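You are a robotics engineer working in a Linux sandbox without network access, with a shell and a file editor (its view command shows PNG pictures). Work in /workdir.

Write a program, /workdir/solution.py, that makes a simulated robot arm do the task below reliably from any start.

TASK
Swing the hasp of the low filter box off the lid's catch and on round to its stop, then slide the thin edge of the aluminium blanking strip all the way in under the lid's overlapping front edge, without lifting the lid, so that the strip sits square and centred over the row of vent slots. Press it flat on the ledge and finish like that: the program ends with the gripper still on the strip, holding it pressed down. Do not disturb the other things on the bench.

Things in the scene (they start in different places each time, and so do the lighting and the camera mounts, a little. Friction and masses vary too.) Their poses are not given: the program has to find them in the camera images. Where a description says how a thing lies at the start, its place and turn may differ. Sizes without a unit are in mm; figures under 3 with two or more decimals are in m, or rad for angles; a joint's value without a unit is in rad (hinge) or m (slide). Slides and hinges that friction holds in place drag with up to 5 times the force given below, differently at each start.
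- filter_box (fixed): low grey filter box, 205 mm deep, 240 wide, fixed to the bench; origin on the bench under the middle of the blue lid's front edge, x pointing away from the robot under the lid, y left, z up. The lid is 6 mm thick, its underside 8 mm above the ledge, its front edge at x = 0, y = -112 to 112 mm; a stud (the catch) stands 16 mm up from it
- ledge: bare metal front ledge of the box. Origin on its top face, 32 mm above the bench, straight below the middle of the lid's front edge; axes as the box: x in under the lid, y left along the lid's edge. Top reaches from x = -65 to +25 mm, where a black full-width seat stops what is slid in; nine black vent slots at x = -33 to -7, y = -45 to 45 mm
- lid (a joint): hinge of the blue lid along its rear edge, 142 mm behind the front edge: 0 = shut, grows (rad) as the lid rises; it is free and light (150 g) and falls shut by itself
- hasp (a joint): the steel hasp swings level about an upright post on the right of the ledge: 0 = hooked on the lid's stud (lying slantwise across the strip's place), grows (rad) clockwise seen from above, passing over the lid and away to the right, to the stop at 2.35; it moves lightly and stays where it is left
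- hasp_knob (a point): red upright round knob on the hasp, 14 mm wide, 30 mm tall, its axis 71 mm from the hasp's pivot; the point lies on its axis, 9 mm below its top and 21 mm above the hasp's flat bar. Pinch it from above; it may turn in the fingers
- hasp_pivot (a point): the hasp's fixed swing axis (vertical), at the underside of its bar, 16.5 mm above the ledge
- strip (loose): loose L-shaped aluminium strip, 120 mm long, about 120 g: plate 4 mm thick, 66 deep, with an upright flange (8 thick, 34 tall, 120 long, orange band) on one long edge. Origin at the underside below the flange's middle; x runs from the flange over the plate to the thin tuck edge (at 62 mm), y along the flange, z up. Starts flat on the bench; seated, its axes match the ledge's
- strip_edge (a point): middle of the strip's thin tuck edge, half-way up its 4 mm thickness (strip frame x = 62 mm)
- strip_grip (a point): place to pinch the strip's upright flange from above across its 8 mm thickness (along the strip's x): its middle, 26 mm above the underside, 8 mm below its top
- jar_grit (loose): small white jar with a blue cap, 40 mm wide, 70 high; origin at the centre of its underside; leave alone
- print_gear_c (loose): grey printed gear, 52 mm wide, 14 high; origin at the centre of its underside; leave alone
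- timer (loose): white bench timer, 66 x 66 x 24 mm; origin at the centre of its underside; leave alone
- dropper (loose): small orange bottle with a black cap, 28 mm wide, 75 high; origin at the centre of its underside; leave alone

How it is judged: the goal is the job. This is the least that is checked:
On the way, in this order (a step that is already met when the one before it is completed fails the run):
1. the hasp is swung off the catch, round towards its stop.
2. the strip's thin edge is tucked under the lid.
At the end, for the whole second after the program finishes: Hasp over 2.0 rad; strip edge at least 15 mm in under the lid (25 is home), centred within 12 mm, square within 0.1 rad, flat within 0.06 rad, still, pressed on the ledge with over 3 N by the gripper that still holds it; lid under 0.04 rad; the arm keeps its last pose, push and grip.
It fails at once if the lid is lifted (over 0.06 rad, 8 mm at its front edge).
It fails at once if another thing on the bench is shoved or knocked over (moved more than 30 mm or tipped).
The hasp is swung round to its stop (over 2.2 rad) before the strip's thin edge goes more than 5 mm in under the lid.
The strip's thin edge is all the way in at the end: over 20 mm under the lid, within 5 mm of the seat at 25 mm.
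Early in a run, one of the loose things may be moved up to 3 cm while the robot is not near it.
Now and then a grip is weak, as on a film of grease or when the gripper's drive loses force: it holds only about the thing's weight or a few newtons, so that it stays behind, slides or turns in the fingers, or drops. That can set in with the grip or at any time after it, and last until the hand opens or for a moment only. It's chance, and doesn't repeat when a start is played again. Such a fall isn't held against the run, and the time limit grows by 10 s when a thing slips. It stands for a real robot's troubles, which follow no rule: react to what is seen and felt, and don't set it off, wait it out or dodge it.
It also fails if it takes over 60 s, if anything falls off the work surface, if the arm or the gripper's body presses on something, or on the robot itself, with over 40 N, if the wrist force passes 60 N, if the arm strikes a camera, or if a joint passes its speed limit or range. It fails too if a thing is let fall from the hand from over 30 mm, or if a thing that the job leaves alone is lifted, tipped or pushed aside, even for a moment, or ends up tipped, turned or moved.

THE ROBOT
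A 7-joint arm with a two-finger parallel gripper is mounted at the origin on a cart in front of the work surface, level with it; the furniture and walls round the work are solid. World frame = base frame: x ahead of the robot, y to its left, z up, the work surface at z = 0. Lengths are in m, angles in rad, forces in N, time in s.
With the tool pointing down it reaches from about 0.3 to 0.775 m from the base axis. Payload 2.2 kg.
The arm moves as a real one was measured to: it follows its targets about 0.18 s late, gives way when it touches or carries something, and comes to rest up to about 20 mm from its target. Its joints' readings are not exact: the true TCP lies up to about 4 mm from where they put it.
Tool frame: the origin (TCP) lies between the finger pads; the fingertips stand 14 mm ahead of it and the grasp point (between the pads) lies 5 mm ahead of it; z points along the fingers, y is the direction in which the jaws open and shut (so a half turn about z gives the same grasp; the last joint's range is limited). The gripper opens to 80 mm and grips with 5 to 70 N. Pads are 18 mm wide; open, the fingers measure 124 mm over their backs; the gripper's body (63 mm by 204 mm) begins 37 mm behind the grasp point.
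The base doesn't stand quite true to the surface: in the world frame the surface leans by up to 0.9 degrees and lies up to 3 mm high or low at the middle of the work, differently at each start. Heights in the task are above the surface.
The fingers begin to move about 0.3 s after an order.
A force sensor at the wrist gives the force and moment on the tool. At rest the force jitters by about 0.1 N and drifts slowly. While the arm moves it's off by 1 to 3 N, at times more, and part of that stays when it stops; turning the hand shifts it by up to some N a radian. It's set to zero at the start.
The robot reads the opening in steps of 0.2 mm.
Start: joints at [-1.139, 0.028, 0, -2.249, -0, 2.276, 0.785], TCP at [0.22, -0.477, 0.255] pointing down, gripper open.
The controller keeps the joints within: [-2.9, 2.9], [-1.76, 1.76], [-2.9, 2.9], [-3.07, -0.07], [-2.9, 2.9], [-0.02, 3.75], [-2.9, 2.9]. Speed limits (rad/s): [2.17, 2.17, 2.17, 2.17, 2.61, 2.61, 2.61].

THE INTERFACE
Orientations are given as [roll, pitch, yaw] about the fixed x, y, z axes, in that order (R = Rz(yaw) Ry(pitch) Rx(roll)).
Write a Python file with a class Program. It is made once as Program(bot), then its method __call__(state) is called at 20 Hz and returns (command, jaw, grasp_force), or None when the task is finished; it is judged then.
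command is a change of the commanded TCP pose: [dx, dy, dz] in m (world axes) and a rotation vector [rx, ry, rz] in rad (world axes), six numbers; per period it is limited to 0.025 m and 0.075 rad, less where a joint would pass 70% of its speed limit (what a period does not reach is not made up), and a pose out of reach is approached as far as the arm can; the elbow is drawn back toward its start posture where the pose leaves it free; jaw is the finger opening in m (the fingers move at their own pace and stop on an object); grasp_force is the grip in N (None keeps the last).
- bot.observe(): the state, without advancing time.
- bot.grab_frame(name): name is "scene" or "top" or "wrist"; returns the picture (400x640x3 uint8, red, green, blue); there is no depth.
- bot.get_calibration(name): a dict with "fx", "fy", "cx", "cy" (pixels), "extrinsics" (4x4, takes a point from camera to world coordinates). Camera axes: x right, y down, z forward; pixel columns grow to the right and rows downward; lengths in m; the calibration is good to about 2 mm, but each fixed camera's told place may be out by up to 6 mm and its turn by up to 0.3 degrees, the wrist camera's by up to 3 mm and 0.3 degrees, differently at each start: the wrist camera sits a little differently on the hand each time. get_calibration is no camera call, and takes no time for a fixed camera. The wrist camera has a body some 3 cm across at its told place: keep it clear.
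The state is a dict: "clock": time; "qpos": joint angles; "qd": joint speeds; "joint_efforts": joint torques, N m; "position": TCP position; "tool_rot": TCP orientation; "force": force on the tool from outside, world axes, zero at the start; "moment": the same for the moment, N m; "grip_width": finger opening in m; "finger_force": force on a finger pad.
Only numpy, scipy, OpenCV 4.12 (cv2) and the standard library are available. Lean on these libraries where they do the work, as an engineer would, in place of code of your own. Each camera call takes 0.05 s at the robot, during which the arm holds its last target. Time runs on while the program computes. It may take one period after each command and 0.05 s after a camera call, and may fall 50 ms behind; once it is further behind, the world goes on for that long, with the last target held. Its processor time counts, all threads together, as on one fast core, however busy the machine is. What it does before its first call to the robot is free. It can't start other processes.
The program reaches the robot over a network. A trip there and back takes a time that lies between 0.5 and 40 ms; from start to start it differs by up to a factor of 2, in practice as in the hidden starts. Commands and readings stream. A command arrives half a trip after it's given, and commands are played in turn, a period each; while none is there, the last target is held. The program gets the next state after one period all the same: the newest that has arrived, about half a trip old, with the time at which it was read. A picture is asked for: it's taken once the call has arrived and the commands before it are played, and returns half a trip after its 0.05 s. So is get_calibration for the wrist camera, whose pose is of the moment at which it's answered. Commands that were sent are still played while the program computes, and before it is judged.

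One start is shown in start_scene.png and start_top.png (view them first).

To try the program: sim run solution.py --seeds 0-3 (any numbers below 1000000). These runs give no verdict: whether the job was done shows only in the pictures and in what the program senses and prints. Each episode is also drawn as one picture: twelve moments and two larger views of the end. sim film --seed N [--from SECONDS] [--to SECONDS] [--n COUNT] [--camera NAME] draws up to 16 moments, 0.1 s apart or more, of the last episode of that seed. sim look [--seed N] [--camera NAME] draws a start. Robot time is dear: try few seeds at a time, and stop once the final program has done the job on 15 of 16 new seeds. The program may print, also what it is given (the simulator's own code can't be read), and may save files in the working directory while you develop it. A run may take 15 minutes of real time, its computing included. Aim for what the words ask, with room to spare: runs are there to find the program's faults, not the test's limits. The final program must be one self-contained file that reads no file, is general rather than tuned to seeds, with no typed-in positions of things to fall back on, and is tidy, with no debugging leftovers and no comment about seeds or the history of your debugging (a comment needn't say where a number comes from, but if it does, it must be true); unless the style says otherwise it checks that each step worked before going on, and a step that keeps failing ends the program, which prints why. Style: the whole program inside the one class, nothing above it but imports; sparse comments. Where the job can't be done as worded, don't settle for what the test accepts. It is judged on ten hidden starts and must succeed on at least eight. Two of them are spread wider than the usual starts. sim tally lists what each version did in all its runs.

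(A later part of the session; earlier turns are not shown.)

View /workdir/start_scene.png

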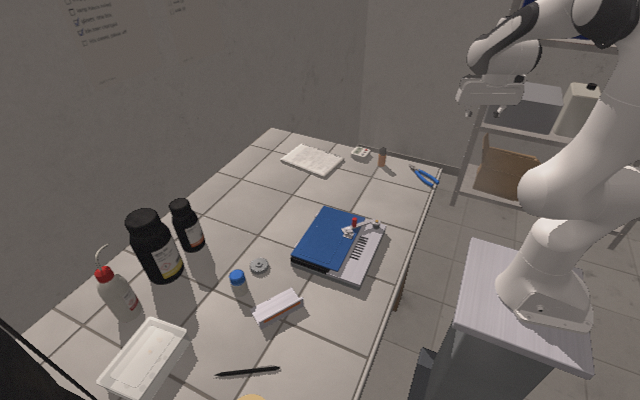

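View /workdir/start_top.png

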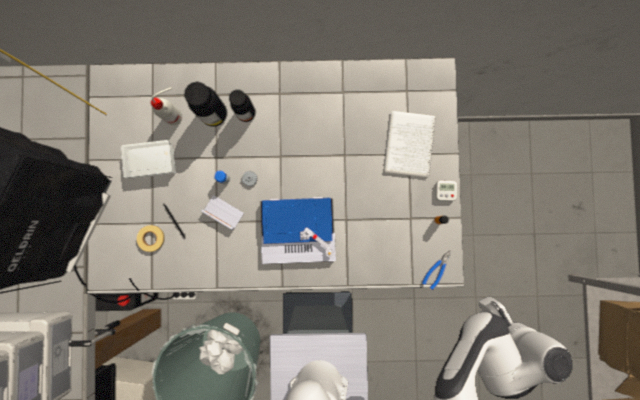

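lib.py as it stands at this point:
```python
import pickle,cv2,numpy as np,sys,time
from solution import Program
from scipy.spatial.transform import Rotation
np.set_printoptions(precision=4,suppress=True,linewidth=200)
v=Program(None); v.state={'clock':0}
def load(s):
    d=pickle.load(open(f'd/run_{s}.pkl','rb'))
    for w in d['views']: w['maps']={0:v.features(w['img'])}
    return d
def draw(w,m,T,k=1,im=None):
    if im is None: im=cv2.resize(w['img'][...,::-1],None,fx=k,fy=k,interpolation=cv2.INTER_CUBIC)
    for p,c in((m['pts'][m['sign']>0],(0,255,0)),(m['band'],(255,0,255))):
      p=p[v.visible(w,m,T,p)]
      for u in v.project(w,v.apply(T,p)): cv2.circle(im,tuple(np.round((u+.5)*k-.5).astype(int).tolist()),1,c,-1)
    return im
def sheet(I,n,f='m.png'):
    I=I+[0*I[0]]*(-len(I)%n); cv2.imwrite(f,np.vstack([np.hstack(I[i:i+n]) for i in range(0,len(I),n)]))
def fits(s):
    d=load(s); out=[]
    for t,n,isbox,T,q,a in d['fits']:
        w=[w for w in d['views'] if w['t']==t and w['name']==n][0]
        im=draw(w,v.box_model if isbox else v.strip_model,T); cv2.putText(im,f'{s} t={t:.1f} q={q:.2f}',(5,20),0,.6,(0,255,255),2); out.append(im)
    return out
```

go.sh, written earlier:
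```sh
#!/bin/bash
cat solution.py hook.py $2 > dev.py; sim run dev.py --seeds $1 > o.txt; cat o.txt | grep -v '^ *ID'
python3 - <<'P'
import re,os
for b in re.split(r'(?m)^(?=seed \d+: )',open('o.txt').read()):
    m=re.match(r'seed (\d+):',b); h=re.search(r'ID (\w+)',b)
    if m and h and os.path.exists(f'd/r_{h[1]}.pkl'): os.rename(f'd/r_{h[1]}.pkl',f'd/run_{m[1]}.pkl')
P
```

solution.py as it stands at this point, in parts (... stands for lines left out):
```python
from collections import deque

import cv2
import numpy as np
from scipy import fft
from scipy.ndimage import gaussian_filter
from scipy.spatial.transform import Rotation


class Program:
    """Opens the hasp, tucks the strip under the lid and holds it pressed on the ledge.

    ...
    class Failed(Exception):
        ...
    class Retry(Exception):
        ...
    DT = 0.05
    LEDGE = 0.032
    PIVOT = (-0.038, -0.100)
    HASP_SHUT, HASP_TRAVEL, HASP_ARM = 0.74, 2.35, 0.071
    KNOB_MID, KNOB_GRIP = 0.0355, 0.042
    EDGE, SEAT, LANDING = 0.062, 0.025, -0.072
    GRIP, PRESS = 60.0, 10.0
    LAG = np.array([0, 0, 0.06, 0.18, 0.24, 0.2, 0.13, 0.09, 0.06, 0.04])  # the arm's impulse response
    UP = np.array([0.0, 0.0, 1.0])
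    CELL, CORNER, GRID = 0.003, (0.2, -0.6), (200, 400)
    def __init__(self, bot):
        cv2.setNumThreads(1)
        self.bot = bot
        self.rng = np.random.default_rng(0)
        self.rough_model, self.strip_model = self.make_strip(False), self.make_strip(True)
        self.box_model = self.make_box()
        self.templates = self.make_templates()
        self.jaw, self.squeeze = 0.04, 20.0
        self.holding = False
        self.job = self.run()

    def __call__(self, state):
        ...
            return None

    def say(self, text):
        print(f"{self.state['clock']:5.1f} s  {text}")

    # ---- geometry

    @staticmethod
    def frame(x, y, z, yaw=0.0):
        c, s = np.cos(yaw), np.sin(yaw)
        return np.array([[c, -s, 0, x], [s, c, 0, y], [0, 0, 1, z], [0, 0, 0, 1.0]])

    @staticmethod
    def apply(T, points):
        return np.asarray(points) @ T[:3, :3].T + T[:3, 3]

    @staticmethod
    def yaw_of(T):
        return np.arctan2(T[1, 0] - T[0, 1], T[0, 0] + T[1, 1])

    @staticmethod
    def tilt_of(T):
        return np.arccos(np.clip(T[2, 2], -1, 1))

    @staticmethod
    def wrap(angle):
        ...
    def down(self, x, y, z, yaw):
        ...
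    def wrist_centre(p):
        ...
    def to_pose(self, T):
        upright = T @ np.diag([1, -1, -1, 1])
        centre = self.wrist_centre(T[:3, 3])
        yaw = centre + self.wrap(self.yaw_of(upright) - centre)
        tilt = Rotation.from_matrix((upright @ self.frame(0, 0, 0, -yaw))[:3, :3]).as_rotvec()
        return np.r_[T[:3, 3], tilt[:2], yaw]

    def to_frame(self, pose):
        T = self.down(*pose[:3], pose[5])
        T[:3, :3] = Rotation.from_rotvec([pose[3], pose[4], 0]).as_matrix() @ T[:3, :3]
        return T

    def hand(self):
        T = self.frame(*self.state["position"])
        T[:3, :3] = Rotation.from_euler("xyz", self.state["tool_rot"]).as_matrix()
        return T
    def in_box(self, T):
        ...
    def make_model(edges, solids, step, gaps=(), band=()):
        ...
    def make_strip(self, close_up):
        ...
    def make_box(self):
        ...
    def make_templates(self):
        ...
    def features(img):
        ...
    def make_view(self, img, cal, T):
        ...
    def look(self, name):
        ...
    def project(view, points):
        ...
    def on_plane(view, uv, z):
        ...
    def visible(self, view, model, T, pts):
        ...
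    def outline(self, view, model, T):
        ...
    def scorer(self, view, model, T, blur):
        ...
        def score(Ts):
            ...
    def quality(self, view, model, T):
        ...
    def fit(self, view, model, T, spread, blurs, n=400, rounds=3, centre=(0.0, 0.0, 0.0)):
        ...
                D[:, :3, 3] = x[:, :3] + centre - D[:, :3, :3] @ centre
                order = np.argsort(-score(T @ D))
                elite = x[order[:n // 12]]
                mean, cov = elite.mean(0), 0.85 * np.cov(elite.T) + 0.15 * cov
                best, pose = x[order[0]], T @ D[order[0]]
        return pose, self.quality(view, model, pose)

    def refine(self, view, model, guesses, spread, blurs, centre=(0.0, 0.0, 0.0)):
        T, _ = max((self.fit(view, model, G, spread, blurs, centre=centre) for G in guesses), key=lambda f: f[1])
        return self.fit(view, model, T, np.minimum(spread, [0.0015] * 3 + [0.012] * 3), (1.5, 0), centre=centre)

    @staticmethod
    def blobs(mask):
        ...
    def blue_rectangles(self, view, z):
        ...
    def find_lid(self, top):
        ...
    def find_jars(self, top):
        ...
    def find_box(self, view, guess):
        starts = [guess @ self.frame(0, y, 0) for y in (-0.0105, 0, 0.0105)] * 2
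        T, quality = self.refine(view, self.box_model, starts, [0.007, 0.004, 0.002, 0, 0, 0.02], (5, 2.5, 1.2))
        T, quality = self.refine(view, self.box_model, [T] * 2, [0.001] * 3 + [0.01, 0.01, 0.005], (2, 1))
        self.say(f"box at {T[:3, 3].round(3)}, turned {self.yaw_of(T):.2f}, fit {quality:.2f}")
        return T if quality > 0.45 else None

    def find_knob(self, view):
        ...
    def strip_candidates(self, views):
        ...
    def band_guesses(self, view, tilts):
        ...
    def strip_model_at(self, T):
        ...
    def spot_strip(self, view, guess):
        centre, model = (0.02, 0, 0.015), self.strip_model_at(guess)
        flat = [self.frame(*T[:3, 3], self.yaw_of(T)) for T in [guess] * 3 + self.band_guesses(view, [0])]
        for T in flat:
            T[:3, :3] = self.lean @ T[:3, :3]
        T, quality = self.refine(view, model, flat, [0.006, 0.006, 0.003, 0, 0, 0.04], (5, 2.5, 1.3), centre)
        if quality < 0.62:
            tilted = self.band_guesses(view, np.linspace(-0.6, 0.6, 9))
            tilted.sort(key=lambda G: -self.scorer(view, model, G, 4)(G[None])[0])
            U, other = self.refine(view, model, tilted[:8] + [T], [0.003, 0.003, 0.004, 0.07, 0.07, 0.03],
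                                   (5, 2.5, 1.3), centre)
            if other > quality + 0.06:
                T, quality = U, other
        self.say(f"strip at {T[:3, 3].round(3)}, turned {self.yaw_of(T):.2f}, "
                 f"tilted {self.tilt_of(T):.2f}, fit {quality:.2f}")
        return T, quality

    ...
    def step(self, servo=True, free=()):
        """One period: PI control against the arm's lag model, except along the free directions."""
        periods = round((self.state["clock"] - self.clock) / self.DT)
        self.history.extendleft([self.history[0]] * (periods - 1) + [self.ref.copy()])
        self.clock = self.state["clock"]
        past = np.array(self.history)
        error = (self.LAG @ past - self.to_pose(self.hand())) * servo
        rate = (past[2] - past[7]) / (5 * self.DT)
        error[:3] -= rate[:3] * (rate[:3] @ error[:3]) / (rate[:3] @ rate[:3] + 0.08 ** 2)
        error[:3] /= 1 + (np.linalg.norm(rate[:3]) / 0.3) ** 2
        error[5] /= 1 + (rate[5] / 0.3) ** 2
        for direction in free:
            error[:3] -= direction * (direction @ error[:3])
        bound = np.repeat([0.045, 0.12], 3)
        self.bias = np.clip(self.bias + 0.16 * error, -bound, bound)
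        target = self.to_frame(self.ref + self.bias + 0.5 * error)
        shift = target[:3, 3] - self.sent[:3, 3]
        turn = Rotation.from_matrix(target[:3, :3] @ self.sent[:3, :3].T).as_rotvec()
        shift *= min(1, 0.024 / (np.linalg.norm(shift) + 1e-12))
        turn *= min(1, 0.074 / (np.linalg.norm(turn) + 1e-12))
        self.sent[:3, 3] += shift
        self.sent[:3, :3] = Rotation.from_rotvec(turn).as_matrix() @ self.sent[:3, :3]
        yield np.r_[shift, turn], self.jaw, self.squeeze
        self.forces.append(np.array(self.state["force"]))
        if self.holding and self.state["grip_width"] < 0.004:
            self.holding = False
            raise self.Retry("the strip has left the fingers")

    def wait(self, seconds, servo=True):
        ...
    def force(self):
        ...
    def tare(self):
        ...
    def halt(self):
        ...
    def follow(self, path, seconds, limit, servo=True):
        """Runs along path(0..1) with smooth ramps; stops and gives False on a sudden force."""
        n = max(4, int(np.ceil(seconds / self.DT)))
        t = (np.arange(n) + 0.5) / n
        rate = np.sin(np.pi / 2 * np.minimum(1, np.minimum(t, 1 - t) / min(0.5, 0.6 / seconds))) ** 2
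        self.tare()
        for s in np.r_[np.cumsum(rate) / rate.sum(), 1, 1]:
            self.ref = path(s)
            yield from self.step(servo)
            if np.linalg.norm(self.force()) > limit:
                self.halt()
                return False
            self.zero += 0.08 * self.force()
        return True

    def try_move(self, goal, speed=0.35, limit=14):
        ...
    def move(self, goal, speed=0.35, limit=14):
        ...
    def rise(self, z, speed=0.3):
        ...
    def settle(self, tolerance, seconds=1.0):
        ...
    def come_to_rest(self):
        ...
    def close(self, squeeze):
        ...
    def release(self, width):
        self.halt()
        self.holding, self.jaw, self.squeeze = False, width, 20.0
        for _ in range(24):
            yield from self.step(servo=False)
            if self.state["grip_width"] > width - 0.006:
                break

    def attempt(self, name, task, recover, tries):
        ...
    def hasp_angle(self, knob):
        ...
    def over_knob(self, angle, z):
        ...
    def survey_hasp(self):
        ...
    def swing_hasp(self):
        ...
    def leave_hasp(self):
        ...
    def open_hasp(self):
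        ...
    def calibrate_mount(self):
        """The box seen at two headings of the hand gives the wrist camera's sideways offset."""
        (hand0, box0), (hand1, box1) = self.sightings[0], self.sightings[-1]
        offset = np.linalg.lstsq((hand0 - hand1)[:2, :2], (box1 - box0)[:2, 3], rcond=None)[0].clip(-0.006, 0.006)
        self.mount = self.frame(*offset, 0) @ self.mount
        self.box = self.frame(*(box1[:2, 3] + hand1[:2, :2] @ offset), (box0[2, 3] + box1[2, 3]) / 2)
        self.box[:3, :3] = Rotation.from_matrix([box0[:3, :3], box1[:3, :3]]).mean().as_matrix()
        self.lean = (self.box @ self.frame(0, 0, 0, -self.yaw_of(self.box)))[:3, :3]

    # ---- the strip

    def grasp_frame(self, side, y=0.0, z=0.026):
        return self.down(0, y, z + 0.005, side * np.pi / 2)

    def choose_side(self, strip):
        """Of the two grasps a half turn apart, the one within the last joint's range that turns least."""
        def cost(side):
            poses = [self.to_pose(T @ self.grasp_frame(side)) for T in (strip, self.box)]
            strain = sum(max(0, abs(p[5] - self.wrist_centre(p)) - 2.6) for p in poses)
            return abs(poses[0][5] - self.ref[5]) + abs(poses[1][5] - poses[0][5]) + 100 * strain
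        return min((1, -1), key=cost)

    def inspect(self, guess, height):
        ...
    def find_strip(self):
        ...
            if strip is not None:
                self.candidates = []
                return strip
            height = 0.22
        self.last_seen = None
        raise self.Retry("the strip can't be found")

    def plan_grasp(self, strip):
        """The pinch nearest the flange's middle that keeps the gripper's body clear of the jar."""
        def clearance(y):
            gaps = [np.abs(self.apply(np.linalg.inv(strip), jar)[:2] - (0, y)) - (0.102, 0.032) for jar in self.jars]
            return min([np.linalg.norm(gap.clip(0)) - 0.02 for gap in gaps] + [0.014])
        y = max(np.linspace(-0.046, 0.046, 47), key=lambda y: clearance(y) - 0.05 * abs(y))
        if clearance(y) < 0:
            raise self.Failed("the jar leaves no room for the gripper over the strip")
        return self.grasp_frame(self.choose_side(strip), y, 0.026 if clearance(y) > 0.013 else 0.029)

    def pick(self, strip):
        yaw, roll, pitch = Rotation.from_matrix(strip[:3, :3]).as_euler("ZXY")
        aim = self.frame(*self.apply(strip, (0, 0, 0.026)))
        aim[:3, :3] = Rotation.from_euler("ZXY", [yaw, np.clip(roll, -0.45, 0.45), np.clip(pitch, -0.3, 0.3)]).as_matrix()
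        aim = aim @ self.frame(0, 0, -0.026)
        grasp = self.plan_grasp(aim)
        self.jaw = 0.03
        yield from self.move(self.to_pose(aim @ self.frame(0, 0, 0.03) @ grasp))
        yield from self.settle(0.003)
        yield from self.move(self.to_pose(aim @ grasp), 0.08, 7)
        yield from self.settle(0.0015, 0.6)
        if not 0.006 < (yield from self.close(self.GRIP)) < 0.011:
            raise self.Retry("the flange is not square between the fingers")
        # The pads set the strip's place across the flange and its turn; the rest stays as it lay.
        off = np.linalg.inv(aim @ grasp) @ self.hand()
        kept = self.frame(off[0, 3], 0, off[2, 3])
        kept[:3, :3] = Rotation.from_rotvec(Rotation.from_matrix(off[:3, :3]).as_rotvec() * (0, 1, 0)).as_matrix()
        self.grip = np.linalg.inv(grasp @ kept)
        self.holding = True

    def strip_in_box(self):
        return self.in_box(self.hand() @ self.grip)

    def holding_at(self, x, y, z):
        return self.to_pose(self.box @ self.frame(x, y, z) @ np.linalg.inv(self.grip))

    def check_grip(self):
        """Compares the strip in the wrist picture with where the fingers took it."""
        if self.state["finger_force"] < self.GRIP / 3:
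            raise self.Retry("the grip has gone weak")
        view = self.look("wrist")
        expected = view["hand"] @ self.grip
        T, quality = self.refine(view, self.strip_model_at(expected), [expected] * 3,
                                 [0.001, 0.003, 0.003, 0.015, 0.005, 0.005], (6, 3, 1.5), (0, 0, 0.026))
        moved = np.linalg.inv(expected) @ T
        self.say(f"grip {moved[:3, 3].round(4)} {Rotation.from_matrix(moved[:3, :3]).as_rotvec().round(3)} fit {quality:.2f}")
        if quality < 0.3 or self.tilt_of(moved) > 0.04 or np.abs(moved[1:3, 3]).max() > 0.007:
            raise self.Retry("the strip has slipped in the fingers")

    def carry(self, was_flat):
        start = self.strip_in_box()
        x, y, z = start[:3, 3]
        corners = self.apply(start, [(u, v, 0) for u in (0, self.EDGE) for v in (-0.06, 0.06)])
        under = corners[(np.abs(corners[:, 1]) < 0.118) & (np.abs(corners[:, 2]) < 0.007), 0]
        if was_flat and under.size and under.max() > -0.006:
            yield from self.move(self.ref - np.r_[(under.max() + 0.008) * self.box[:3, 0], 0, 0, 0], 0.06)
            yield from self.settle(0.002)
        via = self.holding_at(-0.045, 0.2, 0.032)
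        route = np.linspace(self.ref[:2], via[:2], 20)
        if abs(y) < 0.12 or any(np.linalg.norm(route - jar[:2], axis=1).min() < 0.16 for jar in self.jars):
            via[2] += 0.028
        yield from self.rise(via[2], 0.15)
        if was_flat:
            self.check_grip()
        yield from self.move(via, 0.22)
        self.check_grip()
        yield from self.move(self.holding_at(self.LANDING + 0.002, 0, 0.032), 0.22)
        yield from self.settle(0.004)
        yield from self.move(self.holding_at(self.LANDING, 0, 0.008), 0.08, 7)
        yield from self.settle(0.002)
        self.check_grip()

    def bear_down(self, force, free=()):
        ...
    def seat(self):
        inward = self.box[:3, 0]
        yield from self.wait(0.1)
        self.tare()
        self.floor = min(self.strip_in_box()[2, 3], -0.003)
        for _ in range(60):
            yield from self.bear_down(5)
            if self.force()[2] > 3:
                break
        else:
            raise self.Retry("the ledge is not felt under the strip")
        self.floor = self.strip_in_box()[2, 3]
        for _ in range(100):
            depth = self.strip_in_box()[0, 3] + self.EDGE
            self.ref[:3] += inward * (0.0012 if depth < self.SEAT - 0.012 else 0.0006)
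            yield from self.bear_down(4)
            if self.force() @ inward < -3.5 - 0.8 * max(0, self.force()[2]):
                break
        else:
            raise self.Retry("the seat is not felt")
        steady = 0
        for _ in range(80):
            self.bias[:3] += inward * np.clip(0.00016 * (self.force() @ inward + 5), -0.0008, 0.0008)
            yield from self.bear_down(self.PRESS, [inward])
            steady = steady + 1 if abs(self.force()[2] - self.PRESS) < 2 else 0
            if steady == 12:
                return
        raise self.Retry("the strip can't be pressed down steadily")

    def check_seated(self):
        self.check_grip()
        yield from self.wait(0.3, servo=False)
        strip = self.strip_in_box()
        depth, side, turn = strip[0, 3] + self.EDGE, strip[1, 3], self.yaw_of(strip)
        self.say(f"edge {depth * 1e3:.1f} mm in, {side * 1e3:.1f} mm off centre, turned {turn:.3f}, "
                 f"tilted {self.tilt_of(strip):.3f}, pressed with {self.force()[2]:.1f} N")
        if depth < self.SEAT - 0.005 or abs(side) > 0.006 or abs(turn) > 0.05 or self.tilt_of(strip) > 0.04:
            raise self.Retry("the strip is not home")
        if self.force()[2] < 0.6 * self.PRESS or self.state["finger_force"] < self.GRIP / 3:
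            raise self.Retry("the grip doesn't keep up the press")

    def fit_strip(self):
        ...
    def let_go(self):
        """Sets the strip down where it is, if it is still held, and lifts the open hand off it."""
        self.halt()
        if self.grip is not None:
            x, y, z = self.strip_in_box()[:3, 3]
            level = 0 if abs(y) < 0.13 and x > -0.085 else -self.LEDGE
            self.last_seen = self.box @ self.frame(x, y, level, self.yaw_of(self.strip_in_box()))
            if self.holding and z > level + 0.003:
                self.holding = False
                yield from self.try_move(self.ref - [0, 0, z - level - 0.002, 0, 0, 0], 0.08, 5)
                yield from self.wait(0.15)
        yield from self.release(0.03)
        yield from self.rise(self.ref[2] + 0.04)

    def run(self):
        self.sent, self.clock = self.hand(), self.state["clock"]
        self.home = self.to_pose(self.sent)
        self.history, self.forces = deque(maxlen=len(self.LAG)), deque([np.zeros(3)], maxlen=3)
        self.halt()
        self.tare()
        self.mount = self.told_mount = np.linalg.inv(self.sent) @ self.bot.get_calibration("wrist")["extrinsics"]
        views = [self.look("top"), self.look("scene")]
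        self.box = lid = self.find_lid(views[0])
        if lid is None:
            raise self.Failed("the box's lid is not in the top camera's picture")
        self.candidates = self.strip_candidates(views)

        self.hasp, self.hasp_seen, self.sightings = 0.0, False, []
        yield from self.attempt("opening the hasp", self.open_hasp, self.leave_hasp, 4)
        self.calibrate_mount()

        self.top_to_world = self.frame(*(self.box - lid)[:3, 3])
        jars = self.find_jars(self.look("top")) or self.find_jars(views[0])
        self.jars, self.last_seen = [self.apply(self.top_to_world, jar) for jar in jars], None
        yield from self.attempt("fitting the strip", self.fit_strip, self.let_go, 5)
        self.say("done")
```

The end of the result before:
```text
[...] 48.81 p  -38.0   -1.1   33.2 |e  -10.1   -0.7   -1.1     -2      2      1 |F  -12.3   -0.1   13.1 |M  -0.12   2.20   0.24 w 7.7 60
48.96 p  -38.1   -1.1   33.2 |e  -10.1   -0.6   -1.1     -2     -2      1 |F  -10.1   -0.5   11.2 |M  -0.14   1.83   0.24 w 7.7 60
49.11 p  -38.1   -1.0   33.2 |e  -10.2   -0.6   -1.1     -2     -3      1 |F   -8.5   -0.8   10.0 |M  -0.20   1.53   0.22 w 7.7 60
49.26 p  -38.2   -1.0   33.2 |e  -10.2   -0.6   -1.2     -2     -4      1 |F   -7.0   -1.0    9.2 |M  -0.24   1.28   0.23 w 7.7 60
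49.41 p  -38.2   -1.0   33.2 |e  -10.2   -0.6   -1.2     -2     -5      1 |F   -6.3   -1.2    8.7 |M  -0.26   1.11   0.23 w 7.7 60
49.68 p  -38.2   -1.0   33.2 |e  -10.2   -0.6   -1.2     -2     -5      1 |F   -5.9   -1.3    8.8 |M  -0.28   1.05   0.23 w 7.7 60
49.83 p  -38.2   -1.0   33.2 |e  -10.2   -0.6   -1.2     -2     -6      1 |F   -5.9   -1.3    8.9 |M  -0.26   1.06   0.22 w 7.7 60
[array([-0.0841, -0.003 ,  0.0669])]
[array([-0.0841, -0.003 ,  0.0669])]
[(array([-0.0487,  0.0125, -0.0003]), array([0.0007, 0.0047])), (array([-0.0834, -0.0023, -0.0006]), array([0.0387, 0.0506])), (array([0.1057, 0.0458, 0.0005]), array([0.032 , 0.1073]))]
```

```bash
cd /workdir; cat > t6.py <<'E'
from lib import *
out=[]
for s in (1,20):
  d=load(s)
  for t,n,isbox,T,q,a in d['fits']:
    if isbox or len(a[0])!=3: continue
    w=[w for w in d['views'] if w['t']==t and w['name']==n][0]
    E=a[0][0]; tip=min((v.project(w,v.apply(E,(0,y,.026))) for y in(-.05,.05)),key=lambda u:u[1])
    u0=int(tip[0])
    log=np.log(cv2.GaussianBlur(w['img'],(0,0),.7).astype(np.float32)+12)[:350,u0-45:u0+45]
    red=log[...,0]-log[...,2]
    ridge=cv2.morphologyEx(red,cv2.MORPH_TOPHAT,np.ones((1,25)))
    prof=ridge.max(1); lvl=np.median(prof[-60:]); on=prof>.5*lvl
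    print(s,round(t,1),tip.round(),round(lvl,2),[350-np.argmin(prof[::-1]>k*lvl) for k in(.3,.5,.7)],ridge[-40:].mean(0).argmax()+u0-45)
    out.append(np.hstack([cv2.resize(w['img'][120:400,u0-45:u0+45,::-1],None,fx=2,fy=2)]))
sheet(out,8)
E
python3 t6.py
```

View /workdir/m.png

```text
1 20.5 [365. 203.] 0.86 [np.int64(220), np.int64(222), np.int64(236)] 346
1 30.9 [364. 211.] 0.87 [np.int64(231), np.int64(233), np.int64(245)] 346
1 33.0 [364. 211.] 0.81 [np.int64(231), np.int64(232), np.int64(235)] 345
1 36.8 [364. 211.] 0.84 [np.int64(231), np.int64(232), np.int64(236)] 345
1 49.5 [365. 203.] 0.85 [np.int64(187), np.int64(189), np.int64(194)] 344
20 21.3 [372. 201.] 0.79 [np.int64(194), np.int64(195), np.int64(196)] 354
20 23.7 [372. 201.] 0.69 [np.int64(194), np.int64(195), np.int64(196)] 355
20 32.7 [373. 195.] 0.69 [np.int64(206), np.int64(207), np.int64(208)] 356
20 33.2 [373. 195.] 0.69 [np.int64(206), np.int64(207), np.int64(208)] 356
20 51.4 [373. 200.] 0.76 [np.int64(180), np.int64(181), np.int64(182)] 354
20 52.0 [373. 200.] 0.74 [np.int64(180), np.int64(181), np.int64(182)] 354
20 55.0 [373. 200.] 0.72 [np.int64(180), np.int64(180), np.int64(182)] 354
20 70.4 [373. 197.] 0.69 [np.int64(175), np.int64(175), np.int64(176)] 354
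```

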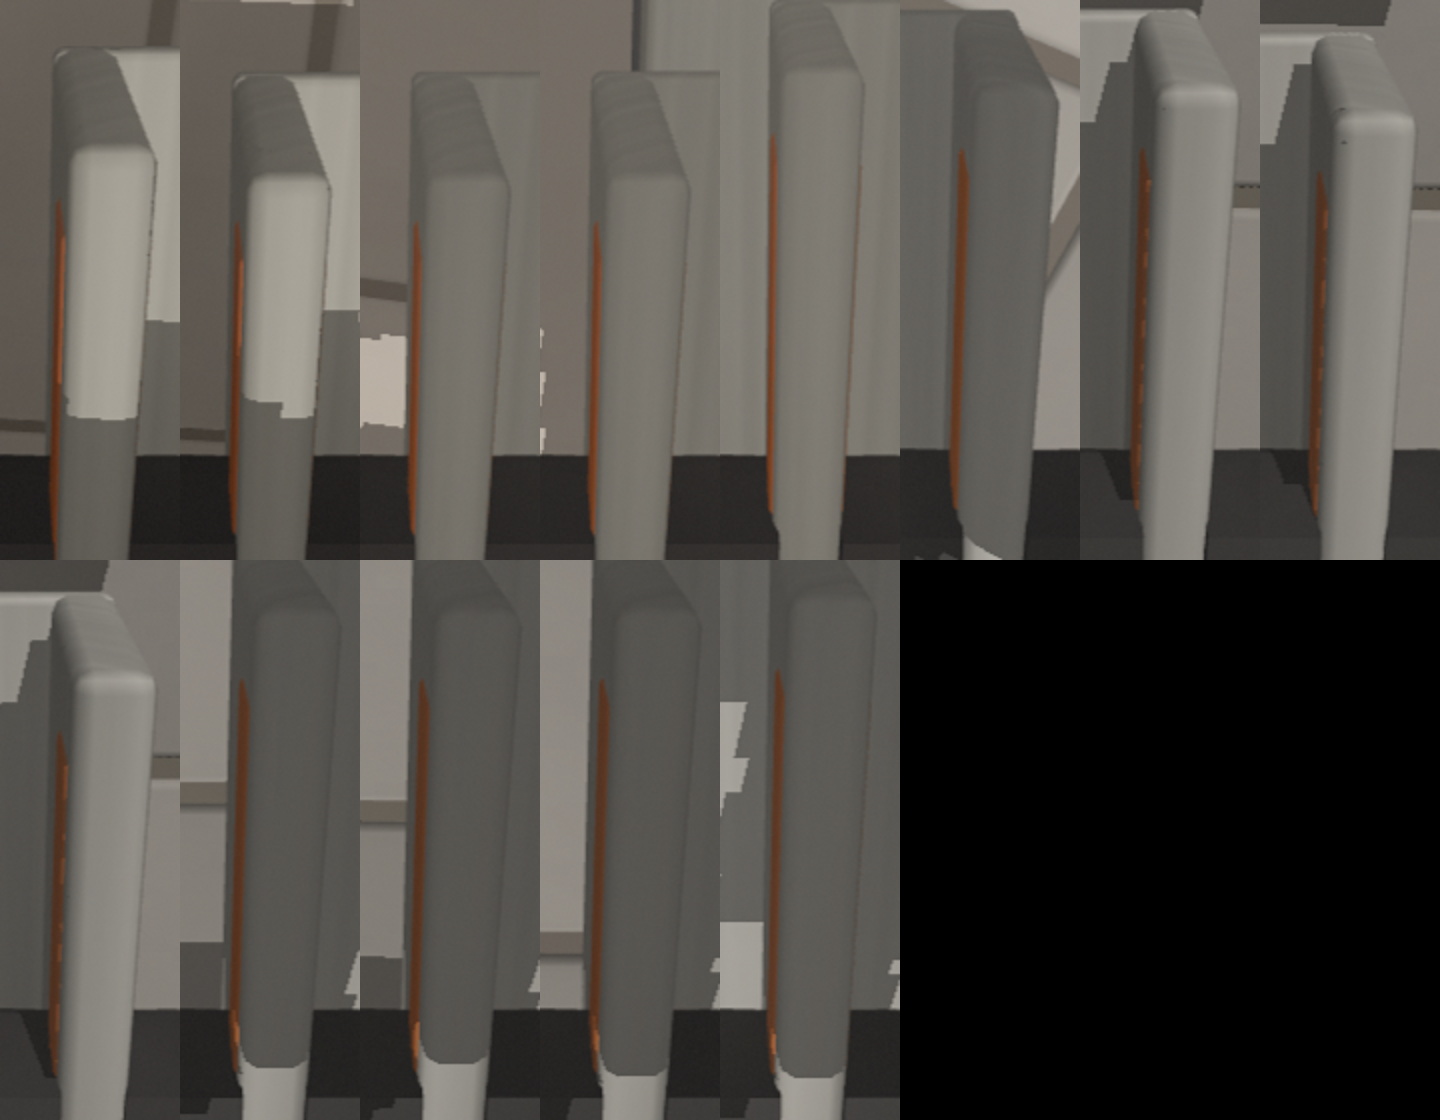

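```bash
cd /workdir; cat > t7.py <<'E'
from lib import *
for s in map(int,sys.argv[1:]):
  d=load(s); print(s, d['box'][:3,2])
  for t,n,isbox,T,q,a in [f for f in d['fits'] if f[2]][1:4:2]:
    w=[w for w in d['views'] if w['t']==t and w['name']==n][0]
    print('  ',T[:3,3],T[:2,2],round(q,3),end=' | ')
    for k in range(3):
        B,q=v.fit(w,v.box_model,T,[.001,.001,.001,.008,.008,.003],(2,1,0),n=1200,rounds=5); print(B[:2,2],round(q,3),end=' ')
    print()
  for t,n,isbox,T,q,a in [f for f in d['fits'] if not f[2] and len(f[5][0])!=3][:1]:
    w=[w for w in d['views'] if w['t']==t and w['name']==n][0]
    for k in range(2):
        B,q=v.fit(w,v.strip_model,T,[.001,.001,.001,.015,.015,.003],(2,1,0),n=1200,rounds=5); print('   strip',T[:3,3],B[:3,3],B[:2,2],round(q,3))
E
python3 t7.py 0 1 20 39
```

```text
0 [ 0.0119 -0.0197  0.9997]
   [ 0.5406 -0.1153  0.0325] [0.0103 0.0052] 0.696 | [0.008 0.004] 0.702 [0.0075 0.0027] 0.697 [0.0075 0.0035] 0.697 
   [ 0.5414 -0.1127  0.03  ] [ 0.0178 -0.0127] 0.671 | [ 0.0165 -0.0125] 0.669 [ 0.0217 -0.0147] 0.669 [ 0.0207 -0.0145] 0.668 
1 [0.0282 0.0101 0.9996]
   [ 0.5647 -0.0459  0.0303] [0.0242 0.0196] 0.709 | [0.0163 0.0241] 0.715 [0.0155 0.0232] 0.713 [0.016  0.0235] 0.714 
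   [ 0.5689 -0.0453  0.028 ] [0.0321 0.0005] 0.632 | [ 0.0348 -0.0009] 0.634 [ 0.0351 -0.0021] 0.635 [0.0344 0.    ] 0.634 
   strip [ 0.6151  0.354  -0.0048] [ 0.6155  0.3539 -0.003 ] [-0.0028  0.0056] 0.829
   strip [ 0.6151  0.354  -0.0048] [ 0.6154  0.3539 -0.003 ] [-0.003   0.0067] 0.831
20 [0.0037 0.0152 0.9999]
   [ 0.4646 -0.0761  0.0311] [-0.0009  0.0278] 0.761 | [-0.0032  0.0278] 0.741 [-0.0026  0.0269] 0.74 [-0.0025  0.0269] 0.742 
   [ 0.465  -0.0771  0.0303] [0.0083 0.0026] 0.666 | [0.0106 0.0042] 0.661 [0.01   0.0041] 0.662 [0.0102 0.0039] 0.662 
   strip [ 0.4862  0.1398 -0.0025] [ 0.4861  0.1399 -0.0024] [-0.0072  0.0076] 0.794
   strip [ 0.4862  0.1398 -0.0025] [ 0.4861  0.1399 -0.0024] [-0.0077  0.008 ] 0.795
39 [ 0.0004 -0.0066  1.    ]
   [0.4873 0.0651 0.0302] [-0.0055  0.0059] 0.737 | [-0.0075  0.0035] 0.733 [-0.008   0.0059] 0.733 [-0.0091  0.0058] 0.732 
   [0.4851 0.0642 0.0287] [ 0.0063 -0.019 ] 0.721 | [ 0.0161 -0.0208] 0.705 [ 0.0133 -0.0202] 0.711 [ 0.0135 -0.0219] 0.71
```

```bash
cd /workdir; python3 - <<'E'
s=open('solution.py').read()
def rep(a,b):
    global s
    assert s.count(a)==1,(s.count(a),a); s=s.replace(a,b)
def between(a,b,new):
    global s
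    i=s.index(a); j=s.index(b,i); s=s[:i]+new+s[j:]
rep("""        T, quality = self.refine(view, self.box_model, [T] * 2, [0.001] * 3 + [0.01, 0.01, 0.005], (2, 1))
""","")
rep("""        for T in flat:
            T[:3, :3] = self.lean @ T[:3, :3]
""","")
between("        self.box = self.frame(*(box1[:2, 3]","    # ---- the strip","""        self.box = self.frame(*(box1[:2, 3] + hand1[:2, :2] @ offset), (box0[2, 3] + box1[2, 3]) / 2,
                              (self.yaw_of(box0) + self.yaw_of(box1)) / 2)

""")
rep("(upright @ self.frame(0, 0, 0, -yaw))","(self.frame(0, 0, 0, -yaw) @ upright)")
between("    def to_frame","    def hand(","""    def to_frame(self, pose):
        return self.frame(*pose[:3], pose[5]) @ self.turned([pose[3], pose[4], 0]) @ self.down(0, 0, 0, 0)

""")
rep("""    @staticmethod
    def apply(""","""    @staticmethod
    def turned(rotation_vector):
        T = np.eye(4)
        T[:3, :3] = Rotation.from_rotvec(rotation_vector).as_matrix()
        return T

    @staticmethod
    def apply(""")
rep("        self.holding = False\n        self.job","        self.holding, self.in_transit = False, False\n        self.job")
rep("""        if self.holding and self.state["grip_width"] < 0.004:
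            self.holding = False
            raise self.Retry("the strip has left the fingers")
""","""        self.pinches.append(self.state["finger_force"])
        if self.holding and self.state["grip_width"] < 0.004:
            self.holding = False
            raise self.Retry("the strip has left the fingers")
        if self.holding and not self.in_transit and max(self.pinches) < self.GRIP / 3:
            raise self.Retry("the grip has gone weak")
""")
rep("""        self.halt()
        self.tare()
        self.mount""","""        self.pinches = deque(maxlen=2)
        self.halt()
        self.tare()
        self.mount""")
between("    def grasp_frame","    def choose_side","""    def grasp_frame(self, side, y=0.0, z=0.026, lean=0.0):
        return self.frame(0, y, z) @ self.turned([lean, 0, 0]) @ self.down(0, 0, 0.005, side * np.pi / 2)

""")
rep("- 2.6) for p","- 2.72) for p")
between("    def plan_grasp","    def pick",'''    def plan_grasp(self, strip):
        """The pinch nearest the flange's middle, and most upright, that keeps the hand clear of the jar."""
        side = self.choose_side(strip)
        ring = [(0.02 * np.cos(a), 0.02 * np.sin(a), z) for a in np.arange(16) * np.pi / 8 for z in (0, -0.03)]
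        near = [jar + ring for jar in self.jars if np.linalg.norm((jar - strip[:3, 3])[:2]) < 0.2]
        if not near:
            return self.grasp_frame(side)
        centres = np.array([(0, 0, -0.082), (0, 0, -0.01), self.mount[:3, 3]])  # body, fingers, camera
        halves = np.array([(0.032, 0.102, 0.05), (0.012, 0.037, 0.024), (0.018, 0.018, 0.018)])
        options = []
        for y, z, lean in product(np.linspace(-0.046, 0.046, 17), (0.026, 0.029), np.linspace(-0.3, 0.3, 5)):
            grasp = self.grasp_frame(side, y, z, lean)
            points = self.apply(np.linalg.inv(strip @ grasp), np.concatenate(near))
            gap = np.linalg.norm((np.abs(points[:, None] - centres) - halves).clip(0), axis=2).min()
            options.append((min(gap, 0.012) - 0.05 * abs(y) - 0.01 * abs(lean) - 0.1 * z, gap, grasp))
        _, gap, grasp = max(options, key=lambda option: option[0])
        if gap < 0.002:
            raise self.Failed("the jar leaves no room for the gripper over the strip")
        return grasp

''')
between("        off = np.linalg.inv(aim @ grasp)","    def strip_in_box",'''        off = np.linalg.inv(aim @ grasp) @ self.hand()
        roll = Rotation.from_matrix(off[:3, :3]).as_rotvec() * (0, 1, 0)
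        self.grip = np.linalg.inv(grasp @ self.frame(off[0, 3], 0, off[2, 3]) @ self.turned(roll))
        self.grip = self.grip @ self.frame(0, np.clip(self.band_shift(), -0.008, 0.008), 0)
        self.shift_when_taken = self.band_shift()
        self.holding = True

'''.replace("""        self.grip = self.grip @ self.frame(0, np.clip(self.band_shift(), -0.008, 0.008), 0)
        self.shift_when_taken = self.band_shift()
""","""        self.grip = self.grip @ self.frame(0, self.band_shift(), 0)
"""))
between("    def check_grip","    def carry",'''    def band_shift(self):
        """How far along the flange the end of the orange band is seen from where self.grip has it."""
        view = self.make_view(self.bot.grab_frame("wrist"), self.lens, np.linalg.inv(self.grip) @ self.mount)
        face, end = np.sign(view["T"][:2, 3])
        u, v = self.project(view, (face * 0.0042, end * 0.05, 0.0215))
        if not 40 < v < 310:
            return 0.0
        log = np.log(cv2.GaussianBlur(view["img"][:380, int(u) - 40:int(u) + 40], (0, 0), 0.7) + 12.0)
        ridge = cv2.morphologyEx(log[..., 0] - log[..., 2], cv2.MORPH_TOPHAT, np.ones((1, 21)))[:, 15:-15].max(1)
        level = np.sort(ridge)[-30]
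        runs, _ = label(ridge > 0.4 * level)
        if level < 0.25:
            raise self.Retry("the orange band is not seen between the fingers")
        row = np.argmax(runs == np.bincount(runs)[1:].argmax() + 1)
        return self.on_plane(view, [(u, row)], 0.0215)[0, 1] - end * 0.05

    def check_grip(self, tolerance=0.0012):
        """A slide or a turn in the fingers shows as a shift of the band's end."""
        shift = self.band_shift()
        self.say(f"shift {shift*1e3:.1f}")
        if abs(shift) > tolerance:
            raise self.Retry("the strip has slipped in the fingers")

''')
rep("""        if was_flat:
            self.check_grip()
        yield from self.move(via, 0.22)
        self.check_grip()
        yield from self.move(self.holding_at(self.LANDING + 0.002, 0, 0.032), 0.22)
""","""        if was_flat:
            self.check_grip()
        yield from self.transit(via)
        self.check_grip()
        if not was_flat:
            raise self.Retry("the strip lay askew, so it is laid flat to be gripped afresh")
        yield from self.transit(self.holding_at(self.LANDING + 0.002, 0, 0.032))
""")
rep("    def carry(",'''    def transit(self, goal):
        """A move during which there is no good place to set the strip down."""
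        self.in_transit = True
        try:
            yield from self.move(goal, 0.22)
        finally:
            self.in_transit = False

    def carry(''')
between("        for _ in range(100):\n            depth","        else:\n            raise self.Retry(\"the seat is not felt",'''        depths = deque(maxlen=5)
        for _ in range(100):
            depths.append(self.strip_in_box()[0, 3] + self.EDGE)
            close = depths[-1] > self.SEAT - 0.009
            self.ref[:3] += inward * (0.0008 if close else 0.0012)
            yield from self.bear_down(4, [inward] * bool(close))
            push, stalled = -self.force() @ inward, len(depths) == 5 and np.ptp(depths) < 0.0008
            if push > 12 or stalled and push > 3 + 0.6 * max(0, self.force()[2]):
                break
''')
rep("""        steady = 0
""","""        if depths[-1] < self.SEAT - 0.005:
            raise self.Retry(f"the strip is stuck {depths[-1] * 1e3:.0f} mm in")
        steady = 0
""")
rep("0.00016 * (self.force() @ inward + 5)","0.0002 * (self.force() @ inward + 4)")
rep("        self.check_grip()\n        yield from self.wait(0.3, servo=False)","        self.check_grip(0.003)\n        yield from self.wait(0.3, servo=False)")
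rep(""" or self.state["finger_force"] < self.GRIP / 3:
            raise self.Retry("the grip doesn't""",""":
            raise self.Retry("the grip doesn't""")
rep("""        self.mount = self.told_mount = np.linalg.inv(self.sent) @ self.bot.get_calibration("wrist")["extrinsics"]
""","""        self.lens = self.bot.get_calibration("wrist")
        self.mount = self.told_mount = np.linalg.inv(self.sent) @ self.lens["extrinsics"]
""")
rep("""            if self.holding and z > level + 0.003:
                self.holding = False
""","""            held, self.holding = self.state["grip_width"] > 0.004, False
            if held and z > level + 0.004:
""")
rep("import deque\n","import deque\nfrom itertools import product\n"); rep("import gaussian_filter","import gaussian_filter, label")
rep("""        self.grip = self.grip @ self.frame(0, self.band_shift(), 0)
""","""        shift = self.band_shift()
        self.say(f"taken {shift*1e3:.1f}")
        self.grip = self.grip @ self.frame(0, shift, 0)
""")
open('solution.py','w').write(s)
h=open('hook.py').read()
h=h.replace("    def refine(","""    def band_shift(s):
        r=super().band_shift(); return r
    def refine(""")
open('hook.py','w').write(h)
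E
./go.sh 1,37,39,11
```

```text
seed 1: ran (32.47 s, 0.52 s of it while the program computed)
  peaks (forces smoothed over 0.04 s; joint_speed as a share of its limit): {'wrist_N': 16.12, 'joint_speed': 0.58}
  printed:
      3.5 s  box at [ 0.566 -0.046  0.031], turned 0.14, fit 0.60
      3.5 s  hasp at 0.03 rad
     12.7 s  box at [ 0.569 -0.046  0.03 ], turned 0.14, fit 0.58
     12.7 s  hasp at 2.29 rad
     15.9 s  strip at [ 0.615  0.354 -0.003], turned -1.54, tilted 0.00, fit 0.81
     19.1 s  taken -3.9
     20.5 s  shift 0.0
     22.6 s  shift 0.0
     25.5 s  shift 0.0
     30.8 s  shift 0.2
     31.2 s  edge 23.9 mm in, -0.5 mm off centre, turned 0.000, tilted 0.005, pressed with 9.7 N
     31.2 s  done
seed 37: ran (34.26 s, 0.53 s of it while the program computed)
  peaks (forces smoothed over 0.04 s; joint_speed as a share of its limit): {'wrist_N': 12.23, 'joint_speed': 0.48}
  printed:
      3.5 s  box at [ 0.472 -0.09   0.029], turned 0.04, fit 0.66
      3.5 s  hasp at 0.03 rad
     12.7 s  box at [ 0.472 -0.088  0.025], turned 0.05, fit 0.61
     12.7 s  hasp at 2.33 rad
     16.7 s  strip at [ 0.581  0.238 -0.011], turned 2.98, tilted 0.00, fit 0.74
     19.8 s  taken -1.1
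     21.2 s  shift 0.0
     24.3 s  shift 0.2
     28.1 s  shift 0.2
     32.6 s  shift 0.5
     33.0 s  edge 23.9 mm in, -0.2 mm off centre, turned 0.001, tilted 0.003, pressed with 10.9 N
     33.0 s  done
seed 39: ran (33.75 s, 0.53 s of it while the program computed)
  peaks (forces smoothed over 0.04 s; joint_speed as a share of its limit): {'wrist_N': 11.54, 'joint_speed': 0.39}
  printed:
      3.6 s  box at [0.487 0.065 0.03 ], turned -0.11, fit 0.73
      3.6 s  hasp at 0.07 rad
     13.3 s  box at [0.485 0.062 0.031], turned -0.11, fit 0.68
     13.3 s  hasp at 2.34 rad
     16.2 s  strip at [0.605 0.271 0.   ], turned -2.35, tilted 0.00, fit 0.78
     20.5 s  taken 0.0
     21.9 s  shift 0.0
     24.4 s  shift 0.0
     27.3 s  shift 0.0
     32.1 s  shift 0.0
     32.4 s  edge 21.9 mm in, 0.0 mm off centre, turned 0.005, tilted 0.002, pressed with 10.2 N
     32.4 s  done
seed 11: ran (32.68 s, 0.51 s of it while the program computed)
  peaks (forces smoothed over 0.04 s; joint_speed as a share of its limit): {'wrist_N': 14.05, 'joint_speed': 0.4}
  printed:
      3.6 s  box at [0.542 0.04  0.027], turned -0.23, fit 0.70
      3.6 s  hasp at 0.00 rad
     13.1 s  box at [0.543 0.046 0.022], turned -0.21, fit 0.68
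     13.1 s  hasp at 2.34 rad
     16.9 s  strip at [ 0.42   0.236 -0.008], turned -0.72, tilted 0.00, fit 0.80
     20.5 s  taken -2.7
     21.7 s  shift 0.0
     23.0 s  shift 0.0
     26.0 s  shift 0.7
     31.0 s  shift 1.0
     31.4 s  edge 20.9 mm in, -0.0 mm off centre, turned 0.004, tilted 0.004, pressed with 10.1 N
     31.4 s  done
seed 1 drawn, picture: /workdir/pics/film_50_1.png
seed 11 drawn, picture: /workdir/pics/film_50_11.png
seed 37 drawn, picture: /workdir/pics/film_50_37.png
seed 39 drawn, picture: /workdir/pics/film_50_39.png
4 run
```

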